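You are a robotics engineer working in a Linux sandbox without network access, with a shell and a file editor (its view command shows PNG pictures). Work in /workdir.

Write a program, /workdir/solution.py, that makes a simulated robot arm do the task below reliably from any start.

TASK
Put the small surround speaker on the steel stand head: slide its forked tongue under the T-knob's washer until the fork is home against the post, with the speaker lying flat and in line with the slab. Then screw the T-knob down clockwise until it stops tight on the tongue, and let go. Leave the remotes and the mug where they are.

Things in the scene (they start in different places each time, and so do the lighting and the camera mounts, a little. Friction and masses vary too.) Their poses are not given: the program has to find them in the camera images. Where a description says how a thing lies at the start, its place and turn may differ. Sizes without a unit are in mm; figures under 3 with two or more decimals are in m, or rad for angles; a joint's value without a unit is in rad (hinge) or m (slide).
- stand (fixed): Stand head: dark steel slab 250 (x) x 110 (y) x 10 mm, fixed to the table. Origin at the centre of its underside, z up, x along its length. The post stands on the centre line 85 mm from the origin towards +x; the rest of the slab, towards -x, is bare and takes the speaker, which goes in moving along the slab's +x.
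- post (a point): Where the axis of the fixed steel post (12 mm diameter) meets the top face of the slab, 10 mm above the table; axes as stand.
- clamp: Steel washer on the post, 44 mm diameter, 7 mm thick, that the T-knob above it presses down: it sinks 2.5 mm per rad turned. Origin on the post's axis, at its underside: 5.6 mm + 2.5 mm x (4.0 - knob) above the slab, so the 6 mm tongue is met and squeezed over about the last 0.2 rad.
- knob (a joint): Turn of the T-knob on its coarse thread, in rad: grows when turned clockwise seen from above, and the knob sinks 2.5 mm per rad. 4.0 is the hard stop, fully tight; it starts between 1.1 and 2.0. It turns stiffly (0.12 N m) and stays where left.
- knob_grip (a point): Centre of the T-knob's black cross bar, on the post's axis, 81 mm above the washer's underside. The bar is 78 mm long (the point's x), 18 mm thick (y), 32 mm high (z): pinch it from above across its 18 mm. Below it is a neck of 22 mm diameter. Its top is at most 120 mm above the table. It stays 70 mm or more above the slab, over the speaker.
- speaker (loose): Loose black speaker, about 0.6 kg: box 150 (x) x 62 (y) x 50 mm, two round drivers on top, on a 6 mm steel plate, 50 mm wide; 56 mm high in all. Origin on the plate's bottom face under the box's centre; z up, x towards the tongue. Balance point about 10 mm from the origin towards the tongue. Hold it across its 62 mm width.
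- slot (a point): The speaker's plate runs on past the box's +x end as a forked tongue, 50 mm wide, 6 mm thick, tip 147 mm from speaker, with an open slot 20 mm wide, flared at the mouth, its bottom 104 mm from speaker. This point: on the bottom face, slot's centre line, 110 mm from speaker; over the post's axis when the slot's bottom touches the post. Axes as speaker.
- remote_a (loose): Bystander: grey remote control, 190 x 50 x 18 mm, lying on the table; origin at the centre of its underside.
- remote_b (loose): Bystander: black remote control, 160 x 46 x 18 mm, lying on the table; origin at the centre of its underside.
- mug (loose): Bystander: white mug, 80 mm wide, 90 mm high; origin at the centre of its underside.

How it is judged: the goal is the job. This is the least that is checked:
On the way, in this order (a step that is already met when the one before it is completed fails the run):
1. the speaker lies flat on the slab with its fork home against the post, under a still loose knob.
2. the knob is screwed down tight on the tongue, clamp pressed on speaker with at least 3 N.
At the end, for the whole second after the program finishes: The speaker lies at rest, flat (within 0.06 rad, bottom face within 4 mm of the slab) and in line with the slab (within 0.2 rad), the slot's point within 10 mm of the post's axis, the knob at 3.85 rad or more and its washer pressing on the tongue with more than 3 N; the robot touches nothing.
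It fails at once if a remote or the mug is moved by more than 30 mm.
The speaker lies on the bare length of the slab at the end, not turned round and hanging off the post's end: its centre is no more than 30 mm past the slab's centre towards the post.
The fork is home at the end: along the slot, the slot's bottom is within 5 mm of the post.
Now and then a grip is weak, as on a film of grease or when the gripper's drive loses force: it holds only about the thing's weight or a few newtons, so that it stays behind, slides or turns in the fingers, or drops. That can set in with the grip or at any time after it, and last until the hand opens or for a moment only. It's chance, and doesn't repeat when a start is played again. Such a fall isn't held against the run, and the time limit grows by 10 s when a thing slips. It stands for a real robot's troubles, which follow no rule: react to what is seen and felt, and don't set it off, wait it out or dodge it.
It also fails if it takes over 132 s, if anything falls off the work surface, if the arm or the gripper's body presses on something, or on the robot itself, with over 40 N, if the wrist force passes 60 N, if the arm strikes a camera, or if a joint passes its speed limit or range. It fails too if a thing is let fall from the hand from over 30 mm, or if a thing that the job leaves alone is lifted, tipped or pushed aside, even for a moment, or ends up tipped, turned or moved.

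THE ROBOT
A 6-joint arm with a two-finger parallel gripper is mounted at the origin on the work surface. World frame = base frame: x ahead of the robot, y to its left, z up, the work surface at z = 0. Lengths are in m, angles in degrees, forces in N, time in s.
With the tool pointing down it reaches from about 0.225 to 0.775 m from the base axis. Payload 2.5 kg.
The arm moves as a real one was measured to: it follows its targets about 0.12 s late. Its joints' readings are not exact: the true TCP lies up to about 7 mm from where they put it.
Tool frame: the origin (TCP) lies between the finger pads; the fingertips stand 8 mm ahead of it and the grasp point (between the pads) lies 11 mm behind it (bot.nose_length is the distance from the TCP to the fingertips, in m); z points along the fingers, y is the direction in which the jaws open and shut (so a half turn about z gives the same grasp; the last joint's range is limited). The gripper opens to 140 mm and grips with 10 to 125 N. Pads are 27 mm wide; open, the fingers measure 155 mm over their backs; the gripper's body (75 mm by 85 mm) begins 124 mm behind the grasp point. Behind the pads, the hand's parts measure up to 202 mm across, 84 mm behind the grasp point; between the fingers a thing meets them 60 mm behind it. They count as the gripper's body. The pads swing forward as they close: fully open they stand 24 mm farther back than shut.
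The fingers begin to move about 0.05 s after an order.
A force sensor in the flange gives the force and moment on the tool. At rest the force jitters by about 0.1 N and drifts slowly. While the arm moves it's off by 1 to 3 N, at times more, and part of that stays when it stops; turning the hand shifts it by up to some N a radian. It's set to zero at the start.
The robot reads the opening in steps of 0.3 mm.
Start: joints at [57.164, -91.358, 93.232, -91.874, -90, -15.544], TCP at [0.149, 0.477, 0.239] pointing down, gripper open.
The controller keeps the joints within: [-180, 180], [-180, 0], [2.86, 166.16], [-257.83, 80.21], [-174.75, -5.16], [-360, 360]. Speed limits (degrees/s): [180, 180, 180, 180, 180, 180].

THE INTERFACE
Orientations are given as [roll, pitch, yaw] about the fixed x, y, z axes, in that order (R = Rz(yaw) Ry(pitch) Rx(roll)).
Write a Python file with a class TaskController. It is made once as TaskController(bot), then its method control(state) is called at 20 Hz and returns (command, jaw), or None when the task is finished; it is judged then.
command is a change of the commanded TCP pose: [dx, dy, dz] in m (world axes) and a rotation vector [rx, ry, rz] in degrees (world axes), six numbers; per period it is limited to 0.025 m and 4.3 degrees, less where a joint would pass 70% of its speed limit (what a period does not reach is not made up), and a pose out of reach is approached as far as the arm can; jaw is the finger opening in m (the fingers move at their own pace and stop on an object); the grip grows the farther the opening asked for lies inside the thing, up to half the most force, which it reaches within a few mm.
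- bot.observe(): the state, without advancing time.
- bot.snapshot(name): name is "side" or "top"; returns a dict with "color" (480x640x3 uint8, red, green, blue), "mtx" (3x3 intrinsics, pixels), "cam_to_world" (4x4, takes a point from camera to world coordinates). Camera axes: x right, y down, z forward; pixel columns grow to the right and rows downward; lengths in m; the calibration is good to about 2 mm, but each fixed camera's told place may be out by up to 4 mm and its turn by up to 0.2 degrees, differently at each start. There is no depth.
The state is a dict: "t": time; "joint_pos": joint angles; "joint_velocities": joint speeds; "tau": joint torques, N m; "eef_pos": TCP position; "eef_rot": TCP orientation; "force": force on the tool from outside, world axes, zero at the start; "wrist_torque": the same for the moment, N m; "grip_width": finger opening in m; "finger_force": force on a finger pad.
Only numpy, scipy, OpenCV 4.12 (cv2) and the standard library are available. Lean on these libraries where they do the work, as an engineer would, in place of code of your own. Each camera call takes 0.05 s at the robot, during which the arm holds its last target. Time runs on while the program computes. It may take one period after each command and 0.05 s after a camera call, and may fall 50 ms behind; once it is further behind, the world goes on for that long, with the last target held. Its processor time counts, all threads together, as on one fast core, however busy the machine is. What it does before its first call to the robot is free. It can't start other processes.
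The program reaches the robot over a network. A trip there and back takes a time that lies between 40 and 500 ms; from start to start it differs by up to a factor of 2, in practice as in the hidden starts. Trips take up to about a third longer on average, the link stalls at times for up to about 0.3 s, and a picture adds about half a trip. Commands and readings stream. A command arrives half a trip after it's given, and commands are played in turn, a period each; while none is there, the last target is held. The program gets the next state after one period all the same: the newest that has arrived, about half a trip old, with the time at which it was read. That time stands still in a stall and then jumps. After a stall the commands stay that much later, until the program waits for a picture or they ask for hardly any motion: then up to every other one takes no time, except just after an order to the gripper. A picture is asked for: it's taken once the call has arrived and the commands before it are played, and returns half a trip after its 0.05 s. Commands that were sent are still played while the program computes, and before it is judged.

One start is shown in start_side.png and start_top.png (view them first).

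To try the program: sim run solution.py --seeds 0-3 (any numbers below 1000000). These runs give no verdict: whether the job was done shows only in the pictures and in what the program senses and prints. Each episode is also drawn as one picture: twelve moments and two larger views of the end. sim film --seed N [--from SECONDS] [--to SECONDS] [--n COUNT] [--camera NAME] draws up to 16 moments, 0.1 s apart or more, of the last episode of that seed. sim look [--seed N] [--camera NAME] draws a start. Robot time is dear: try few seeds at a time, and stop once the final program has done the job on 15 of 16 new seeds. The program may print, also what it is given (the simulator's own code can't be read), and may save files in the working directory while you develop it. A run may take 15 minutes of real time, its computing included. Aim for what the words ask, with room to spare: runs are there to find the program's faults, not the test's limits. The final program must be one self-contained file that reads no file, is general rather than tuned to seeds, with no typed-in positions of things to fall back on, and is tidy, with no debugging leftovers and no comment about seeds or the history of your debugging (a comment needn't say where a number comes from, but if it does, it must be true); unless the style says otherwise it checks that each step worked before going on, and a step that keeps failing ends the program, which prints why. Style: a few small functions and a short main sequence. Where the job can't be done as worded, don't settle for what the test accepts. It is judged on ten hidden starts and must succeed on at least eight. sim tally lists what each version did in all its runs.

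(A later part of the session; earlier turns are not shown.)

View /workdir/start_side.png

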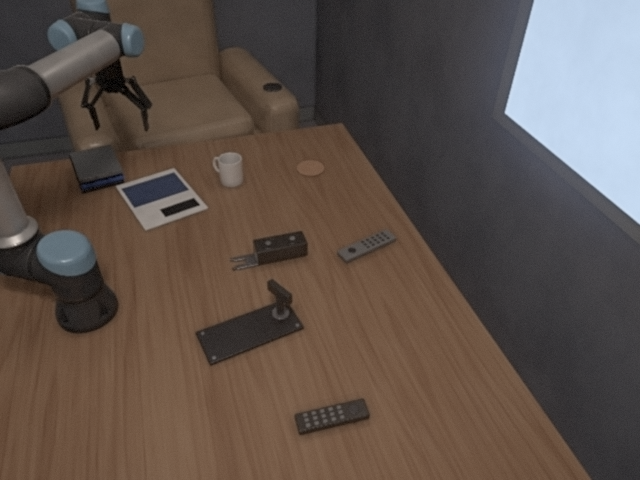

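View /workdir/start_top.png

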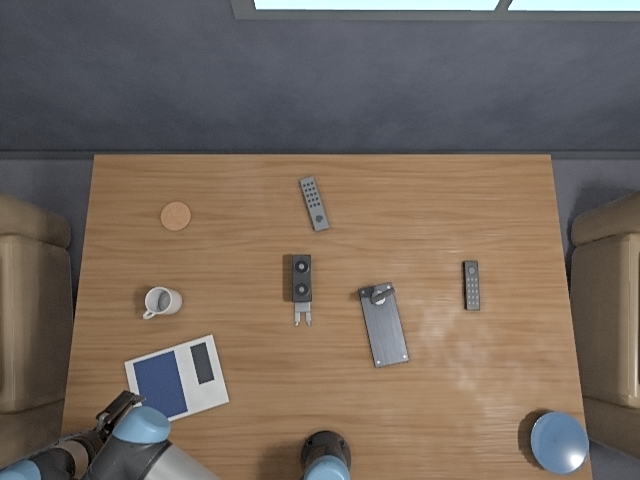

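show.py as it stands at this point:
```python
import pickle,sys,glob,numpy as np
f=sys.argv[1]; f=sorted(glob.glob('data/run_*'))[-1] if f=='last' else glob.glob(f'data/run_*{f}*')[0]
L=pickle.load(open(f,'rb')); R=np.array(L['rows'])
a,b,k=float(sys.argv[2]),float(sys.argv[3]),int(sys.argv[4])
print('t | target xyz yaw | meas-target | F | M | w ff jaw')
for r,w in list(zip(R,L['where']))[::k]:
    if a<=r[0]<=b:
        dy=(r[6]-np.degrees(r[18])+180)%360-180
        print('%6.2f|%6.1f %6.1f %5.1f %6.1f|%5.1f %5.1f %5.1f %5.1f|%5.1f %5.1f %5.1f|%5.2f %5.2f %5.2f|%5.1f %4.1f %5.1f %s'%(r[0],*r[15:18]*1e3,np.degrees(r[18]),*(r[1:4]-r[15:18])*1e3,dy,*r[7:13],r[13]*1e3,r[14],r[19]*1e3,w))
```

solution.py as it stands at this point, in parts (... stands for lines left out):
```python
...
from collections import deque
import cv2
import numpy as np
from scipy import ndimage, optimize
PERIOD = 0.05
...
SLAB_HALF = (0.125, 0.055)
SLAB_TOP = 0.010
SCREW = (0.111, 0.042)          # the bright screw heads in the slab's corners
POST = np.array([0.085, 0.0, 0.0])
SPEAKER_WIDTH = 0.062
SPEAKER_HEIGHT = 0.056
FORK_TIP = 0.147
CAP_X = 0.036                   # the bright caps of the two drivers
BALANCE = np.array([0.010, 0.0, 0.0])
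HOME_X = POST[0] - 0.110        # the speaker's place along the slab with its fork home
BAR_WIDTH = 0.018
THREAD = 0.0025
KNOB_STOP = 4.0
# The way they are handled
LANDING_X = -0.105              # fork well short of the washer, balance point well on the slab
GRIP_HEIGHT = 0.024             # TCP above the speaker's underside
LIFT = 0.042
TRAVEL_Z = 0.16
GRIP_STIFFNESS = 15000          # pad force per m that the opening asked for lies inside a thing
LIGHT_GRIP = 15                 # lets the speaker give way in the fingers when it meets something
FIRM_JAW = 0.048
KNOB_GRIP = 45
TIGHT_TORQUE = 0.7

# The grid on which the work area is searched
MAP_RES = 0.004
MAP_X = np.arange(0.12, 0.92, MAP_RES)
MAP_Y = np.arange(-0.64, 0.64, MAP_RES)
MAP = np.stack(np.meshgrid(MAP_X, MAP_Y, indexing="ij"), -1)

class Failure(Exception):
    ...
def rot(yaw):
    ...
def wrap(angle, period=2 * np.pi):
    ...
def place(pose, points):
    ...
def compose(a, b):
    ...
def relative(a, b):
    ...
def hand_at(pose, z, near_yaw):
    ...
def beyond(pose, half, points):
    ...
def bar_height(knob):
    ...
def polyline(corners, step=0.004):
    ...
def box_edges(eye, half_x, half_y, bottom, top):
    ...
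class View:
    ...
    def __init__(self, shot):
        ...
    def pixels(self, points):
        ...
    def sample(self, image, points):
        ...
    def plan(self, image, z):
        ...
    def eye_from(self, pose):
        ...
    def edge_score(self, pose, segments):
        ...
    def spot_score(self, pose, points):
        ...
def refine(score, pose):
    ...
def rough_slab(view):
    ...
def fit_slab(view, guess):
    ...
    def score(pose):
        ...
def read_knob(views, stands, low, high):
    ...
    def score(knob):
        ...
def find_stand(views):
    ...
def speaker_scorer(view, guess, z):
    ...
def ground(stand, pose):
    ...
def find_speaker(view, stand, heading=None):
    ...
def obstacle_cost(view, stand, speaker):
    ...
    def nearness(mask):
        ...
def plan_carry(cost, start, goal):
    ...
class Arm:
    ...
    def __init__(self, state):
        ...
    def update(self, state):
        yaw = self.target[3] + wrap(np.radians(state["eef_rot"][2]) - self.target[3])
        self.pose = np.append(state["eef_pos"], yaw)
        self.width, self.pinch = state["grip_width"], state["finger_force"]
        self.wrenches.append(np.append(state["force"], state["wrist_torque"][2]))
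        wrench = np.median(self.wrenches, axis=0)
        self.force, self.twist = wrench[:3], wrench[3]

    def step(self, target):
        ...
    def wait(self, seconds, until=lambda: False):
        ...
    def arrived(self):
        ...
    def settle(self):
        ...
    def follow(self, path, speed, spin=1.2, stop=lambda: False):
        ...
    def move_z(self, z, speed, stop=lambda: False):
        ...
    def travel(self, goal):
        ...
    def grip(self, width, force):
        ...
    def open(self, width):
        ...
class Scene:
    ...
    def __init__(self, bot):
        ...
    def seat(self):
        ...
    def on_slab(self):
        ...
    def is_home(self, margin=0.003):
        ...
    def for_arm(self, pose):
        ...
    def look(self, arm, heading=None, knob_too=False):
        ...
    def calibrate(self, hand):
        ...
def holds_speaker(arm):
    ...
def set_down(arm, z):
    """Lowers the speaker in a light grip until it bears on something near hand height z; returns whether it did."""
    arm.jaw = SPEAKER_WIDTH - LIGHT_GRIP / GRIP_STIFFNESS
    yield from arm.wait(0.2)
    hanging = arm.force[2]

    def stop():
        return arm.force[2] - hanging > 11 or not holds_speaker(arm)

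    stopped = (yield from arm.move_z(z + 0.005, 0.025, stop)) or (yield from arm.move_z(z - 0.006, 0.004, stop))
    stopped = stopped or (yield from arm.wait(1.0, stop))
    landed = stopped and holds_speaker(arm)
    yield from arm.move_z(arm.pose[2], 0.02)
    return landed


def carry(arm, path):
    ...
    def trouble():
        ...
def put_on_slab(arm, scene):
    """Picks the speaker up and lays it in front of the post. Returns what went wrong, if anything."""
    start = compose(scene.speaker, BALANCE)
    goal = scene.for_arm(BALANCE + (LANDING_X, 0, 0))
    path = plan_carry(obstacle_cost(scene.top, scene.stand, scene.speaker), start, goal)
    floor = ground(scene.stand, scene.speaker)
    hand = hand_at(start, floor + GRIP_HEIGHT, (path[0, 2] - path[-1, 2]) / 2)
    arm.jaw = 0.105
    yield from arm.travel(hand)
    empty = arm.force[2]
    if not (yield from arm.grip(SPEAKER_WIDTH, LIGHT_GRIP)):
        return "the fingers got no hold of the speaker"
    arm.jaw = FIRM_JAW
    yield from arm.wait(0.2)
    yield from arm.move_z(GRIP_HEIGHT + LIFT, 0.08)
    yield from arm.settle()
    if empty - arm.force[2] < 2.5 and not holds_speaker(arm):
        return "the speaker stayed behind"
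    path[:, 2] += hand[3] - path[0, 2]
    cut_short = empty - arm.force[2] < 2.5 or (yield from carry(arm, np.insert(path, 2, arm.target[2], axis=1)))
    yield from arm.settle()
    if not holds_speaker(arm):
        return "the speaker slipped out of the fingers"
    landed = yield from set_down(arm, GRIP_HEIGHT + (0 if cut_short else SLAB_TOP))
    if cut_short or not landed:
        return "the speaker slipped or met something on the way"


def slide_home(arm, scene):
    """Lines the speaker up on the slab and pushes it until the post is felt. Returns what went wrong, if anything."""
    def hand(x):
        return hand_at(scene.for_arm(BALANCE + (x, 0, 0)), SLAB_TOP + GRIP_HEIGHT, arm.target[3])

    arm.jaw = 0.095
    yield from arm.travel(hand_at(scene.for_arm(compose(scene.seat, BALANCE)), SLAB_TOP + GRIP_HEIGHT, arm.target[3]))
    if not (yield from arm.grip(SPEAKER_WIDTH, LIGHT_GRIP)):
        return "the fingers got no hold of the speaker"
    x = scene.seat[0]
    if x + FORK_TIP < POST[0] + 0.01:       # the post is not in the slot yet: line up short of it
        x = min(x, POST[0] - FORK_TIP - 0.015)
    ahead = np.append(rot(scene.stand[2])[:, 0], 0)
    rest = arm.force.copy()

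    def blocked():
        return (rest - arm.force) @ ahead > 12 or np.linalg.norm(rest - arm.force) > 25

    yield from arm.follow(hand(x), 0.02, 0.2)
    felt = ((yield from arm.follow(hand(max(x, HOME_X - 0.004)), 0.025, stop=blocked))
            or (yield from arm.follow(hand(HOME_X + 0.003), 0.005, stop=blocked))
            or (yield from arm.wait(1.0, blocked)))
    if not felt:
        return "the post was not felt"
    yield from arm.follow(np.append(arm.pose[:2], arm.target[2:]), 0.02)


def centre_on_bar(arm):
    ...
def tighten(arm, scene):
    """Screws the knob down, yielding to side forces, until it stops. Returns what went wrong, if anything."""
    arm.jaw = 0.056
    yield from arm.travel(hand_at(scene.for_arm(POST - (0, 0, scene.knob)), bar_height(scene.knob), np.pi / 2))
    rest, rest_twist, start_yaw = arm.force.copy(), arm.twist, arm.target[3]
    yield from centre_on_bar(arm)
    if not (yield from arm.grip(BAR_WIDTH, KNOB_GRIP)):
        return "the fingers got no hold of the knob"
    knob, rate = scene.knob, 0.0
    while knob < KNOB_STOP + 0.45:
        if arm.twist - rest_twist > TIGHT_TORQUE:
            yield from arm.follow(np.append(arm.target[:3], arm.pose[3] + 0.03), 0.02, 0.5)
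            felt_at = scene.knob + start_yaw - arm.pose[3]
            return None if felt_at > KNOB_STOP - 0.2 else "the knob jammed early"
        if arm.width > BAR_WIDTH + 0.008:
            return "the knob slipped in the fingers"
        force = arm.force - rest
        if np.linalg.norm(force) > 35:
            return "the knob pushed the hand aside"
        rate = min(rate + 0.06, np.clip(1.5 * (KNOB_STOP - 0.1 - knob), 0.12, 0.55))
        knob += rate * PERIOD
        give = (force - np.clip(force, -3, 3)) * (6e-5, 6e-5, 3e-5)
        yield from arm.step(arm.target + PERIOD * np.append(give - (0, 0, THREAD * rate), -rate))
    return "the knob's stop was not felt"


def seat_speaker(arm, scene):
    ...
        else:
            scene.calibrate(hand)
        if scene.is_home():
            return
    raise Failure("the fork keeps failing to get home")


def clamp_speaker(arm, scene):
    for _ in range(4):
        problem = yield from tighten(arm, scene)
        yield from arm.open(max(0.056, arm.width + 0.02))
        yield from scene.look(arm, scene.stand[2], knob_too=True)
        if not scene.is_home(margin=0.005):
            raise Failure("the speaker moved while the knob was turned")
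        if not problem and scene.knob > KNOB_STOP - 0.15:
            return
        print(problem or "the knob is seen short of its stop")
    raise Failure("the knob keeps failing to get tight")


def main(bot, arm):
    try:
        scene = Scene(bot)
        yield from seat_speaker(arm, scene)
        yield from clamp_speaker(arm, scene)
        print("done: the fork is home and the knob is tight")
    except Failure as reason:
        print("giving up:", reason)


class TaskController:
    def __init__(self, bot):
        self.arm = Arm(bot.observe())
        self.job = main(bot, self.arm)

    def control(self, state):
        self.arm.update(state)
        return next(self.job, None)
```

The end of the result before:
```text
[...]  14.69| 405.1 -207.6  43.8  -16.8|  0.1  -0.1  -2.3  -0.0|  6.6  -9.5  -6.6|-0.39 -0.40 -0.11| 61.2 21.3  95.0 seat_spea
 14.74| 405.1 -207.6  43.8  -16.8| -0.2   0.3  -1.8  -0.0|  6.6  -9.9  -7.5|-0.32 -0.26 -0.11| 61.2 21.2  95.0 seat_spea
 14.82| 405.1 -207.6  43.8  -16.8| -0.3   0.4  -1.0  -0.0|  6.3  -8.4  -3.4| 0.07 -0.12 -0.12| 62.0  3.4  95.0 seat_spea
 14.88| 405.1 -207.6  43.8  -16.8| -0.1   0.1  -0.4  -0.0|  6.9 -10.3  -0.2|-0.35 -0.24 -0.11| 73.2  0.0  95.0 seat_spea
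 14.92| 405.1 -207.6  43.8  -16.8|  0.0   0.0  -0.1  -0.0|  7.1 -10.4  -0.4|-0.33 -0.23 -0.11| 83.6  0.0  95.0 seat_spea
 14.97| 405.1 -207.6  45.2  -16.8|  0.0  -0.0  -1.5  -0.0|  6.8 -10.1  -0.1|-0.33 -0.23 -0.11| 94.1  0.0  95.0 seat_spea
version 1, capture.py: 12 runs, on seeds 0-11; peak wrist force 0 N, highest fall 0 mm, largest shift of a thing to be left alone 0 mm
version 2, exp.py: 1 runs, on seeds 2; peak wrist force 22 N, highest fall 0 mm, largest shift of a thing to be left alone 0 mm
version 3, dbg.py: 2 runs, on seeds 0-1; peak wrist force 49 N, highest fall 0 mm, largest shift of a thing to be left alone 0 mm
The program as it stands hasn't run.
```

```bash
cd /workdir; python3 - <<'E'
s=open('solution.py').read()
s=s.replace("""    arm.jaw = FIRM_JAW
    yield from arm.wait(0.2)
""","""    arm.jaw = FIRM_JAW
    yield from arm.wait(0.6)
    for j in (.060,.061,.0613,.0616,.0619,.0622,.0625,.0619,.0616,.0613,.061):
        arm.jaw=j
        yield from arm.wait(0.4)
    arm.jaw = FIRM_JAW
    yield from arm.wait(0.2)
""")
s=s.replace("KNOB_GRIP = 45","KNOB_GRIP = 120").replace("TIGHT_TORQUE = 0.7","TIGHT_TORQUE = 1.7")
s=s.replace("""            yield from arm.follow(np.append(arm.target[:3], arm.pose[3] + 0.03), 0.02, 0.5)
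""","""            yield from arm.wait(1)
            yield from arm.follow(arm.target+(0,0,0,.3), 0.02, 0.08, stop=lambda: arm.twist-rest_twist<.25)
            yield from arm.wait(1)
            yield from arm.open(.04)
            yield from arm.follow(arm.target+(0,0,0,.06), 0.02, 0.3)
            yield from arm.wait(1)
            arm.jaw=.018-.0003
            yield from arm.wait(1.5)
""")
open('exp.py','w').write(s+open('logtail.py').read())
E
sim run exp.py --seeds 3; python3 show.py last 5 13 4 | cut -c1-120;  python3 show.py last 52 76 3 | cut -c1-150
```

```text
seed 3: ran (69.28 s, 1.21 s of it while the program computed)
  peaks (forces smoothed over 0.04 s; joint_speed as a share of its limit): {'wrist_N': 25.56, 'joint_speed': 0.52}
  printed:
    /workdir/data/run_1799219630.985.pkl
    t=25.4 seat [-95.3  -3.  -13.2] offset [0. 0. 0.] knob 1.20 score 1.52
    t=39.3 seat [-26.3   0.4   1.8] offset [ 0.   3.  13.2] knob 1.20 score 1.25
    the post was not felt
    t=67.9 seat [-25.5   0.4   5.6] offset [ 0.   3.  13.2] knob 3.87 score 1.29
    done: the fork is home and the knob is tight
seed 3 drawn, picture: /workdir/pics/film_16_3.png
1 run
t | target xyz yaw | meas-target | F | M | w ff jaw
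  5.00| 566.1 -226.4  77.7  101.3|  0.2  -0.1  65.0  -0.0| -1.0  -0.3  -0.9| 0.01  0.01  0.01|105.1  0.0 105.0 seat_spea
  5.19| 566.1 -226.4  49.1  101.3|  0.2  -0.1  67.2   0.0| -0.9   0.6   0.4| 0.02  0.01  0.01|105.1  0.0 105.0 seat_spea
  5.38| 566.1 -226.4  27.6  101.3|  0.1  -0.1  62.4   0.0| -0.4  -0.3  -0.6| 0.01  0.01  0.01|105.1  0.0 105.0 seat_spea
  5.58| 566.1 -226.4  24.0  101.3|  0.1  -0.1  37.3   0.0| -0.3   0.1  -0.2| 0.01  0.01  0.01|105.1  0.0 105.0 seat_spea
  5.78| 566.1 -226.4  24.0  101.3| -0.1   0.0  11.2   0.0|  0.1  -0.4  -1.2| 0.02  0.01  0.01|105.1  0.0 105.0 seat_spea
  5.97| 566.1 -226.4  24.0  101.3| -0.1   0.1   0.7  -0.0| -0.7   0.6  -1.1| 0.01  0.01  0.01|105.1  0.0 105.0 seat_spea
  6.20| 566.1 -226.4  24.0  101.3|  0.0  -0.0  -0.0  -0.0| -0.7   0.6  -0.3| 0.02  0.01  0.01|105.1  0.0  61.0 seat_spea
  6.35| 566.1 -226.4  24.0  101.3|  0.0  -0.0  -0.0  -0.0| -0.9   1.0  -0.8| 0.02  0.01  0.01|105.1  0.0  61.0 seat_spea
  6.58| 566.1 -226.4  24.0  101.3|  0.0  -0.0   0.0   0.0| -0.8   0.8  -0.8| 0.02  0.01  0.01| 84.7  0.0  61.0 seat_spea
  6.78| 566.1 -226.4  24.0  101.3|  0.0  -0.1   0.1  -0.0| -1.3   0.5   1.1| 0.01  0.26 -0.00| 61.5 15.4  61.0 seat_spea
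  7.00| 566.1 -226.4  24.0  101.3|  0.0  -0.1   0.1  -0.0| -1.2   0.6   1.0| 0.01  0.26 -0.01| 61.5 15.4  48.0 seat_spea
  7.19| 566.1 -226.4  24.0  101.3|  0.0  -0.1   0.1  -0.0| -1.7   0.8   0.9| 0.01  0.25 -0.00| 61.5 15.4  48.0 seat_spea
  7.32| 566.1 -226.4  24.0  101.3|  0.2  -0.2   0.4   0.0| -1.8   1.0   4.5| 0.13  0.34  0.02| 60.2 64.6  48.0 seat_spea
  7.55| 566.1 -226.4  24.0  101.3|  0.2  -0.2   0.4   0.0| -1.6   0.9   4.2| 0.12  0.32  0.02| 60.2 64.6  60.0 seat_spea
  7.78| 566.1 -226.4  24.0  101.3|  0.2  -0.2   0.4   0.0| -1.5   0.3   4.2| 0.12  0.31  0.01| 60.2 64.6  60.0 seat_spea
  7.97| 566.1 -226.4  24.0  101.3|  0.2  -0.2   0.3  -0.0| -0.9   0.3   3.3| 0.01  0.12  0.02| 60.4 52.8  61.0 seat_spea
  8.17| 566.1 -226.4  24.0  101.3|  0.2  -0.1   0.3   0.0| -1.1   0.4   2.9| 0.01  0.13  0.02| 60.4 52.7  61.0 seat_spea
  8.38| 566.1 -226.4  24.0  101.3|  0.1  -0.1   0.2   0.0| -1.1   0.1   1.4|-0.01  0.05  0.01| 61.2 26.5  61.3 seat_spea
  8.56| 566.1 -226.4  24.0  101.3|  0.1  -0.1   0.1  -0.0| -0.8   0.4   1.0|-0.00  0.05  0.01| 61.2 26.5  61.3 seat_spea
  8.78| 566.1 -226.4  24.0  101.3|  0.1  -0.1   0.1   0.0| -0.8   0.4   0.6|-0.05 -0.03  0.01| 61.5 18.5  61.6 seat_spea
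  8.93| 566.1 -226.4  24.0  101.3|  0.1  -0.1   0.1  -0.0| -0.6   0.3   0.7|-0.04 -0.03  0.01| 61.5 18.5  61.6 seat_spea
  9.19| 566.1 -226.4  24.0  101.3|  0.1  -0.1   0.1  -0.0| -0.7  -0.2  -0.1|-0.08 -0.07  0.01| 61.7 10.5  61.9 seat_spea
  9.40| 566.1 -226.4  24.0  101.3|  0.1  -0.1   0.1  -0.0| -0.7  -0.0   0.0|-0.07 -0.07  0.00| 61.7 10.5  61.9 seat_spea
  9.57| 566.1 -226.4  24.0  101.3|  0.0  -0.1  -0.0  -0.0| -0.8  -0.1  -0.4|-0.09 -0.08 -0.01| 62.0  3.6  62.2 seat_spea
  9.79| 566.1 -226.4  24.0  101.3|  0.0  -0.0  -0.0  -0.0| -0.7   0.1  -0.6|-0.09 -0.08  0.00| 62.0  3.6  62.2 seat_spea
  9.99| 566.1 -226.4  24.0  101.3|  0.0  -0.0   0.0  -0.0| -1.4   0.2  -0.6| 0.01  0.02  0.01| 62.2  0.0  62.5 seat_spea
 10.18| 566.1 -226.4  24.0  101.3|  0.0   0.0   0.0  -0.0| -1.2   0.4  -0.2| 0.02  0.02  0.01| 62.2  0.0  62.5 seat_spea
 10.39| 566.1 -226.4  24.0  101.3|  0.0   0.0  -0.0   0.0| -1.3   0.3  -0.1| 0.02  0.01  0.01| 62.5  0.0  61.9 seat_spea
 10.57| 566.1 -226.4  24.0  101.3|  0.0   0.0   0.0  -0.0| -1.3   0.5  -0.4| 0.02  0.02  0.01| 62.5  0.0  61.9 seat_spea
 10.78| 566.1 -226.4  24.0  101.3|  0.0  -0.0   0.0  -0.0| -1.1   0.3  -0.1| 0.04  0.05  0.03| 62.0  2.4  61.6 seat_spea
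 10.97| 566.1 -226.4  24.0  101.3|  0.0  -0.0   0.0   0.0| -1.1   0.4  -0.1| 0.04  0.05  0.04| 62.0  2.4  61.6 seat_spea
 11.19| 566.1 -226.4  24.0  101.3|  0.0   0.0   0.1   0.0| -1.0   0.9   0.7| 0.08  0.11  0.05| 61.7  6.3  61.3 seat_spea
 11.39| 566.1 -226.4  24.0  101.3|  0.0   0.0   0.0   0.0| -1.2   0.3   0.7| 0.08  0.12  0.05| 61.7  6.3  61.3 seat_spea
 11.55| 566.1 -226.4  24.0  101.3|  0.1  -0.0   0.1   0.0| -1.3   0.4   0.6| 0.11  0.19  0.05| 61.7 10.7  61.0 seat_spea
 11.80| 566.1 -226.4  24.0  101.3|  0.1  -0.0   0.1   0.0| -1.4   0.7   0.7| 0.11  0.19  0.05| 61.7 10.7  61.0 seat_spea
 12.00| 566.1 -226.4  24.0  101.3|  0.0  -0.0   0.1   0.0| -1.1   0.9   1.4| 0.14  0.26  0.05| 61.5 15.4  48.0 seat_spea
 12.19| 566.1 -226.4  28.6  101.3|  0.1  -0.0  -4.5   0.0| -1.3   0.8   1.3| 0.14  0.25  0.05| 61.5 15.4  48.0 seat_spea
 12.40| 566.1 -226.4  43.1  101.3|  0.3  -0.1 -18.7   0.0| -1.0   0.8   4.7| 0.21  0.30  0.02| 60.2 64.5  48.0 seat_spea
 12.57| 566.1 -226.4  58.4  101.3| -0.4   0.3 -33.2  -0.0| -0.5   1.0  -7.3| 0.02  0.04  0.00| 60.2 63.5  48.0 seat_spea
 12.77| 566.1 -226.4  66.0  101.3| -0.4   0.3 -30.5  -0.0| -1.1  -0.2  -6.4|-0.02  0.02  0.01| 60.2 63.5  48.0 seat_spea
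 12.96| 566.1 -226.4  66.0  101.3| -0.3   0.2 -16.0  -0.0|  0.0   0.1  -7.0|-0.03  0.00 -0.00| 60.2 63.5  48.0 seat_spea
t | target xyz yaw | meas-target | F | M | w ff jaw
 52.05| 545.7  269.6  98.5  -28.6| -1.8   1.5  -0.1  11.2|-13.3   5.9   5.0| 3.01  5.58  0.16| 15.0 63.8  10.0 clamp_speaker/tighten/step
 52.17| 545.6  269.6  98.4  -30.9| -1.8   1.5  -0.1   9.7|-13.7   7.0   4.1| 3.29  5.38  0.15| 15.0 63.7  10.0 clamp_speaker/tighten/step
 52.34| 545.5  269.6  98.4  -32.8| -1.8   1.7  -0.2   7.7|-13.0   7.0   2.7| 3.57  5.13  0.15| 15.0 63.7  10.0 clamp_speaker/tighten/step
 52.50| 545.5  269.7  98.3  -34.2| -1.7   1.7  -0.3   6.0|-12.2   7.6   2.7| 3.77  4.90  0.15| 15.0 63.6  10.0 clamp_speaker/tighten/step
 52.61| 545.4  269.7  98.2  -35.4| -1.7   1.7  -0.3   5.4|-12.8   8.3   1.9| 3.88  4.76  0.14| 15.0 63.5  10.0 clamp_speaker/tighten/step
 52.73| 545.3  269.8  98.2  -36.4| -1.7   1.8  -0.4   4.7|-12.0   7.9   2.1| 4.00  4.60  0.15| 15.0 63.5  10.0 clamp_speaker/tighten/step
 52.91| 545.2  269.8  98.2  -37.5| -1.7   1.8  -0.4   3.8|-11.4   8.5   1.1| 4.16  4.42  0.18| 15.0 63.5  10.0 clamp_speaker/tighten/step
 53.06| 545.2  269.9  98.1  -38.5| -1.7   1.8  -0.4   3.6|-11.0   9.3   0.9| 4.26  4.27  0.22| 15.0 63.5  10.0 clamp_speaker/tighten/step
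 53.20| 545.1  269.9  98.1  -39.5| -1.6   1.9  -0.4   3.6|-10.6   8.9  -0.1| 4.33  4.15  0.25| 15.0 63.4  10.0 clamp_speaker/tighten/step
 53.35| 545.1  270.0  98.0  -40.6| -1.6   1.8  -0.4   3.6|-10.0  10.2   0.8| 4.41  4.01  0.29| 15.0 63.4  10.0 clamp_speaker/tighten/step
 53.53| 545.0  270.1  98.0  -41.6| -1.6   1.9  -0.4   3.4| -9.8   9.8  -0.7| 4.49  3.86  0.34| 15.0 63.4  10.0 clamp_speaker/tighten/step
 53.70| 545.0  270.1  97.9  -42.6| -1.6   1.9  -0.4   3.3| -9.7   9.8   0.0| 4.49  3.74  0.47| 15.0 63.4  10.0 clamp_speaker/tighten/step
 53.83| 544.9  270.2  97.9  -43.7| -1.6   1.9  -0.4   3.5| -9.5   9.3   0.3| 4.46  3.68  0.60| 15.0 63.4  10.0 clamp_speaker/tighten/step
 54.00| 544.9  270.2  97.8  -44.7| -1.5   1.9  -0.4   3.3| -9.4   9.0   0.4| 4.43  3.55  0.79| 15.0 63.4  10.0 clamp_speaker/tighten/step
 54.10| 544.8  270.3  97.8  -45.7| -1.4   1.9  -0.3   3.6| -9.0   9.4   0.4| 4.39  3.51  0.89| 15.0 63.5  10.0 clamp_speaker/tighten/step
 54.28| 544.8  270.4  97.7  -46.7| -1.4   1.9  -0.3   3.4| -8.0   8.9   1.4| 4.35  3.38  1.08| 15.0 63.6  10.0 clamp_speaker/tighten/step
 54.45| 544.8  270.4  97.7  -47.8| -1.4   1.9  -0.3   3.3| -8.4   9.1   1.0| 4.33  3.29  1.24| 15.0 63.9  10.0 clamp_speaker/tighten/step
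 54.58| 544.7  270.5  97.7  -48.8| -1.4   1.9  -0.3   3.4| -8.1   9.0   1.3| 4.30  3.22  1.37| 15.0 64.3  10.0 clamp_speaker/tighten/step
 54.73| 544.7  270.5  97.6  -49.8| -1.4   1.9  -0.2   3.4| -7.9   9.4   1.2| 4.26  3.14  1.51| 15.0 64.9  10.0 clamp_speaker/tighten/step
 54.90| 544.7  270.6  97.6  -50.9| -1.3   1.9  -0.2   3.3| -7.6   8.9   0.3| 4.23  3.07  1.65| 15.0 65.9  10.0 clamp_speaker/tighten/step
 55.05| 544.6  270.7  97.5  -51.9| -1.3   1.9  -0.2   3.3| -7.5   8.9   0.9| 4.28  2.99  1.47| 15.0 64.8  10.0 clamp_speaker/tighten/step
 55.19| 544.6  270.7  97.5  -52.6| -1.3   1.9  -0.1   3.1| -6.9   8.9   0.8| 4.21  3.00  1.91| 15.0 68.3  10.0 clamp_speaker/tighten/wait/step
 55.33| 544.6  270.7  97.5  -52.6| -1.3   2.0  -0.1   2.1| -7.1   8.1   2.5| 4.15  2.95  2.21| 15.0 72.1  10.0 clamp_speaker/tighten/wait/step
 55.50| 544.6  270.7  97.5  -52.6| -1.2   2.1  -0.1   1.0| -8.0   8.2   2.2| 4.09  2.93  2.56| 15.0 77.3  10.0 clamp_speaker/tighten/wait/step
 55.63| 544.6  270.7  97.5  -52.6| -1.2   2.1  -0.1   0.4| -7.8   8.1   2.8| 4.06  2.88  2.75| 15.0 80.4  10.0 clamp_speaker/tighten/wait/step
 55.78| 544.6  270.7  97.5  -52.6| -1.3   2.1  -0.1   0.2| -7.9   8.3   3.2| 4.06  2.88  2.74| 15.0 80.6  10.0 clamp_speaker/tighten/wait/step
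 55.92| 544.6  270.7  97.5  -52.6| -1.2   2.1  -0.1   0.2| -7.4   8.1   3.4| 4.07  2.87  2.73| 15.0 80.2  10.0 clamp_speaker/tighten/wait/step
 56.08| 544.6  270.7  97.5  -52.6| -1.3   2.1  -0.1   0.2| -7.8   8.5   2.7| 4.08  2.86  2.71| 15.0 79.9  10.0 clamp_speaker/tighten/wait/step
 56.25| 544.6  270.7  97.5  -52.4| -1.2   2.1  -0.1   0.0| -7.6   7.8   2.7| 4.08  2.85  2.68| 15.0 79.6  10.0 clamp_speaker/tighten/follow/step
 56.36| 544.6  270.7  97.5  -51.7| -1.3   2.1  -0.1  -0.7| -7.8   8.2   2.8| 4.08  2.86  2.67| 15.0 79.4  10.0 clamp_speaker/tighten/follow/step
 56.53| 544.6  270.7  97.5  -51.0| -1.3   2.1  -0.1  -1.3| -7.4   8.0   2.9| 4.08  2.85  2.66| 15.0 79.1  10.0 clamp_speaker/tighten/follow/step
 56.69| 544.6  270.7  97.5  -50.3| -1.3   2.1  -0.1  -1.6| -7.0   8.1   2.7| 4.09  2.85  2.48| 15.0 76.5  10.0 clamp_speaker/tighten/follow/step
 56.79| 544.6  270.7  97.5  -49.6| -1.3   2.1  -0.1  -1.9| -7.2   8.5   2.1| 4.10  2.86  2.30| 15.0 73.9  10.0 clamp_speaker/tighten/follow/step
 56.95| 544.6  270.7  97.5  -49.0| -1.3   2.1  -0.2  -1.9| -6.9   8.1   1.9| 4.10  2.89  2.00| 15.0 69.9  10.0 clamp_speaker/tighten/follow/step
 57.08| 544.6  270.7  97.5  -48.3| -1.3   2.1  -0.2  -2.0| -7.1   7.7   2.0| 4.10  2.92  1.74| 15.0 67.2  10.0 clamp_speaker/tighten/follow/step
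 57.27| 544.6  270.7  97.5  -47.6| -1.3   2.0  -0.2  -1.8| -6.9   8.7   2.3| 4.10  2.96  1.44| 15.0 64.9  10.0 clamp_speaker/tighten/follow/step
 57.45| 544.6  270.7  97.5  -46.9| -1.3   2.0  -0.2  -1.8| -7.1   8.9   2.2| 4.13  2.96  1.12| 15.0 63.9  10.0 clamp_speaker/tighten/follow/step
 57.60| 544.6  270.7  97.5  -46.3| -1.3   2.0  -0.2  -1.8| -7.0   9.3   2.0| 4.13  2.93  0.81| 15.0 63.6  10.0 clamp_speaker/tighten/follow/step
 57.74| 544.6  270.7  97.5  -45.6| -1.2   2.0  -0.2  -1.8| -6.7   8.8   2.2| 4.12  2.93  0.57| 15.0 63.6  10.0 clamp_speaker/tighten/follow/step
 57.85| 544.6  270.7  97.5  -44.9| -1.3   1.9  -0.2  -2.0| -7.0   8.1   2.1| 4.09  2.98  0.53| 15.0 63.6  10.0 clamp_speaker/tighten/follow/step
 58.02| 544.6  270.7  97.5  -44.2| -1.3   1.9  -0.2  -2.0| -7.8   8.0   2.4| 4.04  3.04  0.48| 15.0 63.6  10.0 clamp_speaker/tighten/follow/step
 58.20| 544.6  270.7  97.5  -43.5| -1.2   1.9  -0.1  -1.9| -7.9   8.4   2.8| 3.98  3.12  0.43| 15.0 63.6  10.0 clamp_speaker/tighten/follow/step
 58.33| 544.6  270.7  97.5  -42.9| -1.3   1.9  -0.1  -2.1| -7.7   8.4   3.2| 3.95  3.18  0.39| 15.0 63.7  10.0 clamp_speaker/tighten/follow/step
 58.50| 544.6  270.7  97.5  -42.2| -1.3   1.9  -0.1  -1.9| -8.1   8.4   3.0| 3.89  3.25  0.34| 15.0 63.7  10.0 clamp_speaker/tighten/follow/step
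 58.55| 544.6  270.7  97.5  -41.5| -1.3   1.9  -0.1  -2.4| -8.0   8.2   3.4| 3.88  3.27  0.32| 15.0 63.7  10.0 clamp_speaker/tighten/follow/step
 58.80| 544.6  270.7  97.5  -40.8| -1.3   1.8  -0.1  -2.0| -9.0   8.6   3.4| 3.79  3.45  0.39| 15.0 63.8  10.0 clamp_speaker/tighten/follow/step
 58.94| 544.6  270.7  97.5  -40.8| -1.3   1.8  -0.1  -1.4| -9.4   8.0   3.6| 3.76  3.44  0.22| 15.0 63.7  10.0 clamp_speaker/tighten/wait/step
 59.08| 544.6  270.7  97.5  -40.8| -1.3   1.8  -0.1  -0.9| -8.9   7.9   4.4| 3.72  3.49  0.18| 15.0 63.8  10.0 clamp_speaker/tighten/wait/step
 59.22| 544.6  270.7  97.5  -40.8| -1.3   1.8  -0.0  -0.2| -8.9   7.6   4.1| 3.67  3.54  0.15| 15.0 63.8  10.0 clamp_speaker/tighten/wait/step
 59.40| 544.6  270.7  97.5  -40.8| -1.3   1.8  -0.1   0.1| -9.2   7.5   3.9| 3.64  3.58  0.18| 15.0 63.8  10.0 clamp_speaker/tighten/wait/step
 59.52| 544.6  270.7  97.5  -40.8| -1.3   1.8  -0.1   0.1| -9.5   7.6   4.0| 3.64  3.57  0.19| 15.0 63.8  10.0 clamp_speaker/tighten/wait/step
 59.68| 544.6  270.7  97.5  -40.8| -1.3   1.8  -0.1   0.1| -9.2   7.5   4.1| 3.63  3.58  0.23| 15.0 63.8  10.0 clamp_speaker/tighten/wait/step
 59.85| 544.6  270.7  97.5  -40.8| -1.3   1.8  -0.1   0.1| -9.4   7.2   4.4| 3.63  3.58  0.26| 15.0 63.8  40.0 clamp_speaker/tighten/open/wait/step
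 59.99| 544.6  270.7  97.5  -40.8| -1.3   1.8  -0.1   0.1| -8.9   7.3   4.1| 3.63  3.58  0.26| 15.0 63.8  40.0 clamp_speaker/tighten/open/wait/step
 60.08| 544.6  270.7  97.5  -40.8| -1.3   1.8  -0.1   0.1| -9.4   7.4   4.2| 3.63  3.58  0.27| 15.0 63.8  40.0 clamp_speaker/tighten/open/wait/step
 60.29| 544.6  270.7  97.5  -40.6| -0.1   0.2   0.0  -0.2| -0.8  -3.0  -1.2|-0.04  0.00 -0.02| 39.3  0.0  40.0 clamp_speaker/tighten/follow/step
 60.39| 544.6  270.7  97.5  -38.8|  0.0   0.0   0.0  -2.1| -0.5  -2.7  -1.6|-0.03  0.02 -0.02| 40.0  0.0  40.0 clamp_speaker/tighten/follow/step
 60.59| 544.6  270.7  97.5  -37.4|  0.0  -0.0   0.0  -3.4| -0.8  -2.8  -1.4|-0.02  0.03 -0.02| 40.0  0.0  40.0 clamp_speaker/tighten/follow/step
 60.74| 544.6  270.7  97.5  -37.4|  0.0  -0.0  -0.0  -3.1| -0.1  -2.9  -1.0|-0.02  0.01 -0.02| 40.0  0.0  40.0 clamp_speaker/tighten/wait/step
 60.90| 544.6  270.7  97.5  -37.4|  0.0  -0.0  -0.0  -1.4| -0.4  -3.2  -0.2|-0.03  0.01 -0.02| 40.0  0.0  40.0 clamp_speaker/tighten/wait/step
 61.02| 544.6  270.7  97.5  -37.4| -0.0   0.0  -0.0  -0.3| -0.6  -2.8  -0.2|-0.03  0.01 -0.02| 40.0  0.0  40.0 clamp_speaker/tighten/wait/step
 61.17| 544.6  270.7  97.5  -37.4|  0.0  -0.0  -0.0  -0.0| -0.9  -2.7  -0.1|-0.03  0.02 -0.02| 40.0  0.0  40.0 clamp_speaker/tighten/wait/step
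 61.35| 544.6  270.7  97.5  -37.4|  0.0  -0.1   0.0  -0.0| -0.7  -3.0  -0.4|-0.03  0.01 -0.02| 40.0  0.0  40.0 clamp_speaker/tighten/wait/step
 61.35| 544.6  270.7  97.5  -37.4|  0.0  -0.1   0.0  -0.0| -0.7  -3.0  -0.4|-0.03  0.01 -0.02| 40.0  0.0  40.0 clamp_speaker/tighten/wait/step
 61.62| 544.6  270.7  97.5  -37.4|  0.0  -0.0   0.0   0.0| -0.7  -2.7  -0.0|-0.03  0.01 -0.02| 40.0  0.0  17.7 clamp_speaker/tighten/wait/step
 61.77| 544.6  270.7  97.5  -37.4| -0.0  -0.0  -0.0   0.0| -0.4  -3.2  -0.4|-0.02  0.01 -0.02| 40.0  0.0  17.7 clamp_speaker/tighten/wait/step
 61.93| 544.6  270.7  97.5  -37.4|  0.0   0.0   0.0   0.0| -0.6  -3.1  -0.2|-0.03  0.01 -0.02| 40.0  0.0  17.7 clamp_speaker/tighten/wait/step
 62.09| 544.6  270.7  97.5  -37.4|  0.3   0.5   0.2   0.0|  2.7   1.4  -1.7| 1.53 -1.10 -0.08| 17.9  3.9  17.7 clamp_speaker/tighten/wait/step
 62.24| 544.6  270.7  97.5  -37.4|  0.3   0.6   0.2   0.0|  2.5   0.9  -1.2| 1.47 -1.07 -0.08| 17.9  4.1  17.7 clamp_speaker/tighten/wait/step
 62.38| 544.6  270.7  97.5  -37.4|  0.3   0.6   0.2   0.0|  2.7   1.0  -1.3| 1.47 -1.07 -0.08| 17.9  4.1  17.7 clamp_speaker/tighten/wait/step
 62.55| 544.6  270.7  97.5  -37.4|  0.3   0.6   0.2   0.0|  2.8   0.7  -1.5| 1.48 -1.06 -0.07| 17.9  4.1  17.7 clamp_speaker/tighten/wait/step
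 62.70| 544.6  270.7  97.5  -37.4|  0.3   0.6   0.2   0.0|  2.7   0.8  -1.0| 1.49 -1.07 -0.07| 17.9  4.0  17.7 clamp_speaker/tighten/wait/step
 62.85| 544.6  270.7  97.5  -37.4|  0.3   0.6   0.2   0.0|  2.7   0.9  -1.1| 1.49 -1.07 -0.07| 17.9  4.0  17.7 clamp_speaker/tighten/wait/step
 62.98| 544.6  270.7  97.5  -37.4|  0.3   0.6   0.2   0.0|  2.5   1.1  -1.5| 1.49 -1.06 -0.07| 17.9  4.0  17.7 clamp_speaker/tighten/wait/step
 63.14| 544.6  270.7  97.5  -37.4|  0.3   0.6   0.2   0.0|  2.7   0.8  -1.3| 1.49 -1.06 -0.07| 17.9  4.0  56.0 clamp_speaker/open/wait/step
 63.28| 544.6  270.7  97.5  -37.4|  0.3   0.6   0.2   0.0|  2.7   0.7  -0.9| 1.49 -1.06 -0.07| 17.9  4.0  56.0 clamp_speaker/open/wait/step
 63.44| 544.6  270.7  97.5  -37.4|  0.3   0.6   0.2   0.0|  2.6   1.0  -1.0| 1.50 -1.06 -0.06| 17.9  4.0  56.0 clamp_speaker/open/wait/step
 63.60| 544.6  270.7  98.8  -37.4|  0.0   0.0  -1.3   0.0| -0.7  -3.0  -0.4|-0.03  0.01 -0.02| 52.8  0.0  56.0 clamp_speaker/_l2/look/travel/move_z/fo
 63.72| 544.6  270.7 110.5  -37.4| -0.0   0.0 -13.0  -0.0| -0.6  -3.2  -0.4|-0.03  0.01 -0.02| 56.1  0.0  56.0 clamp_speaker/_l2/look/travel/move_z/fo
 63.89| 544.6  270.7 132.7  -37.4|  0.0  -0.0 -35.2  -0.0| -0.7  -3.4  -0.4|-0.02  0.01 -0.02| 56.1  0.0  56.0 clamp_speaker/_l2/look/travel/move_z/fo
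 64.01| 544.6  270.7 152.2  -37.4| -0.1  -0.0 -53.5   0.0| -1.0  -3.2  -1.4|-0.03  0.02 -0.03| 56.1  0.0  56.0 clamp_speaker/_l2/look/travel/move_z/fo
 64.20| 544.6  270.7 160.0  -37.4| -0.2  -0.1 -49.6  -0.0|  0.8  -3.5  -1.8|-0.02  0.01 -0.02| 56.1  0.0  56.0 clamp_speaker/_l2/look/travel/move_z/fo
 64.28| 537.6  279.1 161.7  -37.4|  6.9  -8.5 -41.8  -0.0| -0.4  -2.4  -1.9|-0.02  0.01 -0.02| 56.1  0.0  56.0 clamp_speaker/_l2/look/travel/follow/st
 64.50| 519.6  299.7 166.1  -37.4| 25.2 -29.0 -15.8   0.0| -0.1  -3.2   0.1|-0.03  0.01 -0.02| 56.1  0.0  56.0 clamp_speaker/_l2/look/travel/follow/st
 64.65| 488.8  330.8 173.1  -37.4| 55.6 -59.5 -14.1  -0.0| -0.1  -3.2   0.2|-0.11 -0.06 -0.02| 56.1  0.0  56.0 clamp_speaker/_l2/look/travel/follow/st
 64.79| 444.3  368.4 182.7  -37.4| 93.9 -90.0 -21.2  -0.0| -0.5  -4.9  -0.7|-0.15 -0.08 -0.03| 56.1  0.0  56.0 clamp_speaker/_l2/look/travel/follow/st
 64.92| 394.6  402.2 192.7  -37.4|130.5 -108.7 -28.1  -0.0|  0.3  -3.7  -1.1|-0.12 -0.09 -0.02| 56.1  0.0  56.0 clamp_speaker/_l2/look/travel/follow/s
 65.07| 341.6  430.3 203.0  -37.4|156.7 -108.6 -32.1  -0.0|  0.1  -4.1  -1.3|-0.10 -0.12 -0.02| 56.1  0.0  56.0 clamp_speaker/_l2/look/travel/follow/s
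 65.23| 285.7  452.3 213.5  -37.4|167.0 -90.4 -32.7  -0.0| -0.7  -3.0  -1.7|-0.01 -0.05 -0.03| 56.1  0.0  56.0 clamp_speaker/_l2/look/travel/follow/st
 65.37| 229.6  467.3 224.0  -37.4|180.0 -74.4 -34.3  -0.0| -1.6  -3.8  -0.1| 0.02 -0.02 -0.02| 56.1  0.0  56.0 clamp_speaker/_l2/look/travel/follow/st
 65.53| 186.6  474.4 232.0  -37.4|164.9 -48.7 -30.9   0.0| -0.7  -3.7  -2.3| 0.03 -0.02 -0.01| 56.1  0.0  56.0 clamp_speaker/_l2/look/travel/follow/st
 65.69| 159.5  476.8 237.1  -37.4|133.5 -26.9 -24.9   0.0|  1.9  -2.3  -1.2| 0.03 -0.01 -0.01| 56.1  0.0  56.0 clamp_speaker/_l2/look/travel/follow/st
 65.84| 148.6  477.4 239.2  -37.4| 88.7 -11.7 -16.5   0.0| -0.4  -1.8  -0.3| 0.05  0.11 -0.02| 56.1  0.0  56.0 clamp_speaker/_l2/look/travel/follow/st
 65.98| 148.6  477.4 239.2  -37.4| 46.2  -4.0  -8.5   0.0| -0.7  -3.8   0.1| 0.01  0.14 -0.02| 56.1  0.0  56.0 clamp_speaker/_l2/look/travel/settle/wa
 66.12| 148.6  477.4 239.2  -37.4| 17.4  -1.0  -3.1   0.0| -2.2  -2.8   0.3|-0.03  0.14 -0.02| 56.1  0.0  56.0 clamp_speaker/_l2/look/travel/settle/wa
 66.29| 148.6  477.4 239.2  -37.4|  2.0  -0.1  -0.3   0.0| -0.8  -3.2  -0.1|-0.03  0.12 -0.02| 56.1  0.0  56.0 clamp_speaker/_l2/look/travel/settle/wa
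 66.41| 148.6  477.4 239.2  -37.4|  0.3   0.0   0.0   0.0|  0.1  -2.2  -0.9|-0.03  0.02 -0.01| 56.1  0.0  56.0 clamp_speaker/_l2/look/travel/settle/wa
```

```bash
cd /workdir; python3 - <<'E'
s=open('solution.py').read()
def rep(a,b):
    global s
    assert s.count(a)==1,a
    s=s.replace(a,b)
rep("""        self.wrenches.append(np.append(state["force"], state["wrist_torque"][2]))
""","""        # Side forces are taken from the moments, which shift far less when the hand turns.
        mx, my, mz = state["wrist_torque"]
        self.wrenches.append([-my / SENSOR_LEVER, mx / SENSOR_LEVER, state["force"][2], mz])
""")
rep("FIRM_JAW = 0.048\n","FIRM_JAW = 0.048\nEASED_JAW = 0.06155             # about 11 N when opening from a firm grip\nSENSOR_LEVER = 0.34             # from the force sensor to the pads\n")
rep("arm.jaw = SPEAKER_WIDTH - LIGHT_GRIP / GRIP_STIFFNESS","arm.jaw = EASED_JAW")
rep("@ ahead > 12 or","@ ahead > 9 or")
rep("hand(HOME_X + 0.003), 0.005","hand(HOME_X + 0.008), 0.004")
rep("hand(max(x, HOME_X - 0.004))","hand(max(x, HOME_X - 0.003))")
rep("give = (force - np.clip(force, -3, 3)) * (6e-5, 6e-5, 3e-5)","give = (force - np.clip(force, -2, 2)) * (8e-5, 8e-5, 2e-5)")
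open('solution.py','w').write(s)
s+='''

def clamp_speaker(arm, scene):
    arm.jaw = 0.056
    yield from arm.travel(hand_at(scene.for_arm(POST - (0, 0, scene.knob)), bar_height(scene.knob), np.pi / 2))
    rest = arm.force.copy(); y0=arm.target[3]; k0=scene.knob
    yield from centre_on_bar(arm)
    K=lambda y: k0+y0-y
    def turn(to, rate, stop=lambda: False):
        sg=np.sign(to-K(arm.target[3]))
        while (to-K(arm.target[3]))*sg>1e-6 and not stop():
            r=sg*min(rate,abs(to-K(arm.target[3]))/PERIOD)
            f=arm.force-rest
            give = (f - np.clip(f, -2, 2)) * (8e-5, 8e-5, 2e-5)
            yield from arm.step(arm.target + PERIOD * np.append(give - (0, 0, THREAD * r), -r))
    def show(tag,n,back):
        yield from arm.open(.05)
        p=arm.target.copy()
        print(tag,'released at',round(K(p[3]),3),'t',scene.bot.observe()['t'])
        yield from arm.move_z(.2,.25)
        yield from arm.follow([*P0[:2],.2,y0+k0-3.85],.2)
        for i in range(n):
            scene.bot.snapshot('side')
            yield from arm.wait(.1 if i==0 else 1.2)
        yield from arm.travel(np.append(p[:3],y0+k0-back))
        tw[0]=arm.twist
        yield from arm.grip(BAR_WIDTH, 60)
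    P0=arm.target.copy(); tw=[0]
    yield from arm.grip(BAR_WIDTH, 60)
    yield from turn(3.70,.55); yield from arm.wait(.3)
    yield from show('A',2,3.70)
    yield from turn(3.80,.2); yield from arm.wait(.3)
    yield from show('B',2,3.80)
    yield from turn(4.2,.12,lambda: arm.twist-tw[0]>1.3); yield from arm.wait(.5)
    yield from show('C',5,3.88)
    yield from turn(4.2,.12,lambda: arm.twist-tw[0]>1.3); yield from arm.wait(.5)
    yield from turn(3.7,.05,lambda: arm.twist-tw[0]<.15); yield from arm.wait(.5)
    yield from show('D',3,3.88)
    yield from turn(3.97,.12); yield from arm.wait(.5)
    yield from show('E',3,3.88)
'''
open('exp.py','w').write(s+open('logtail.py').read())
E
sim run exp.py --seeds 0
```

```text
seed 0: ran (108.29 s, 0.84 s of it while the program computed)
  peaks (forces smoothed over 0.04 s; joint_speed as a share of its limit): {'wrist_N': 38.35, 'joint_speed': 0.41}
  printed:
    /workdir/data/run_1799219756.736.pkl
    t=20.9 seat [-107.2    0.    -7.9] offset [0. 0. 0.] knob 1.92 score 1.41
    t=37.8 seat [-26.4   0.7  -8.6] offset [0.  0.1 7.9] knob 1.92 score 1.11
    A released at 3.7 t 50.6583
    B released at 3.8 t 58.7333
    C released at 4.082 t 68.6583
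    D released at 3.886 t 87.9167
    E released at 3.97 t 98.1167
    done: the fork is home and the knob is tight
seed 0 drawn, picture: /workdir/pics/film_17_0.png
1 run
```

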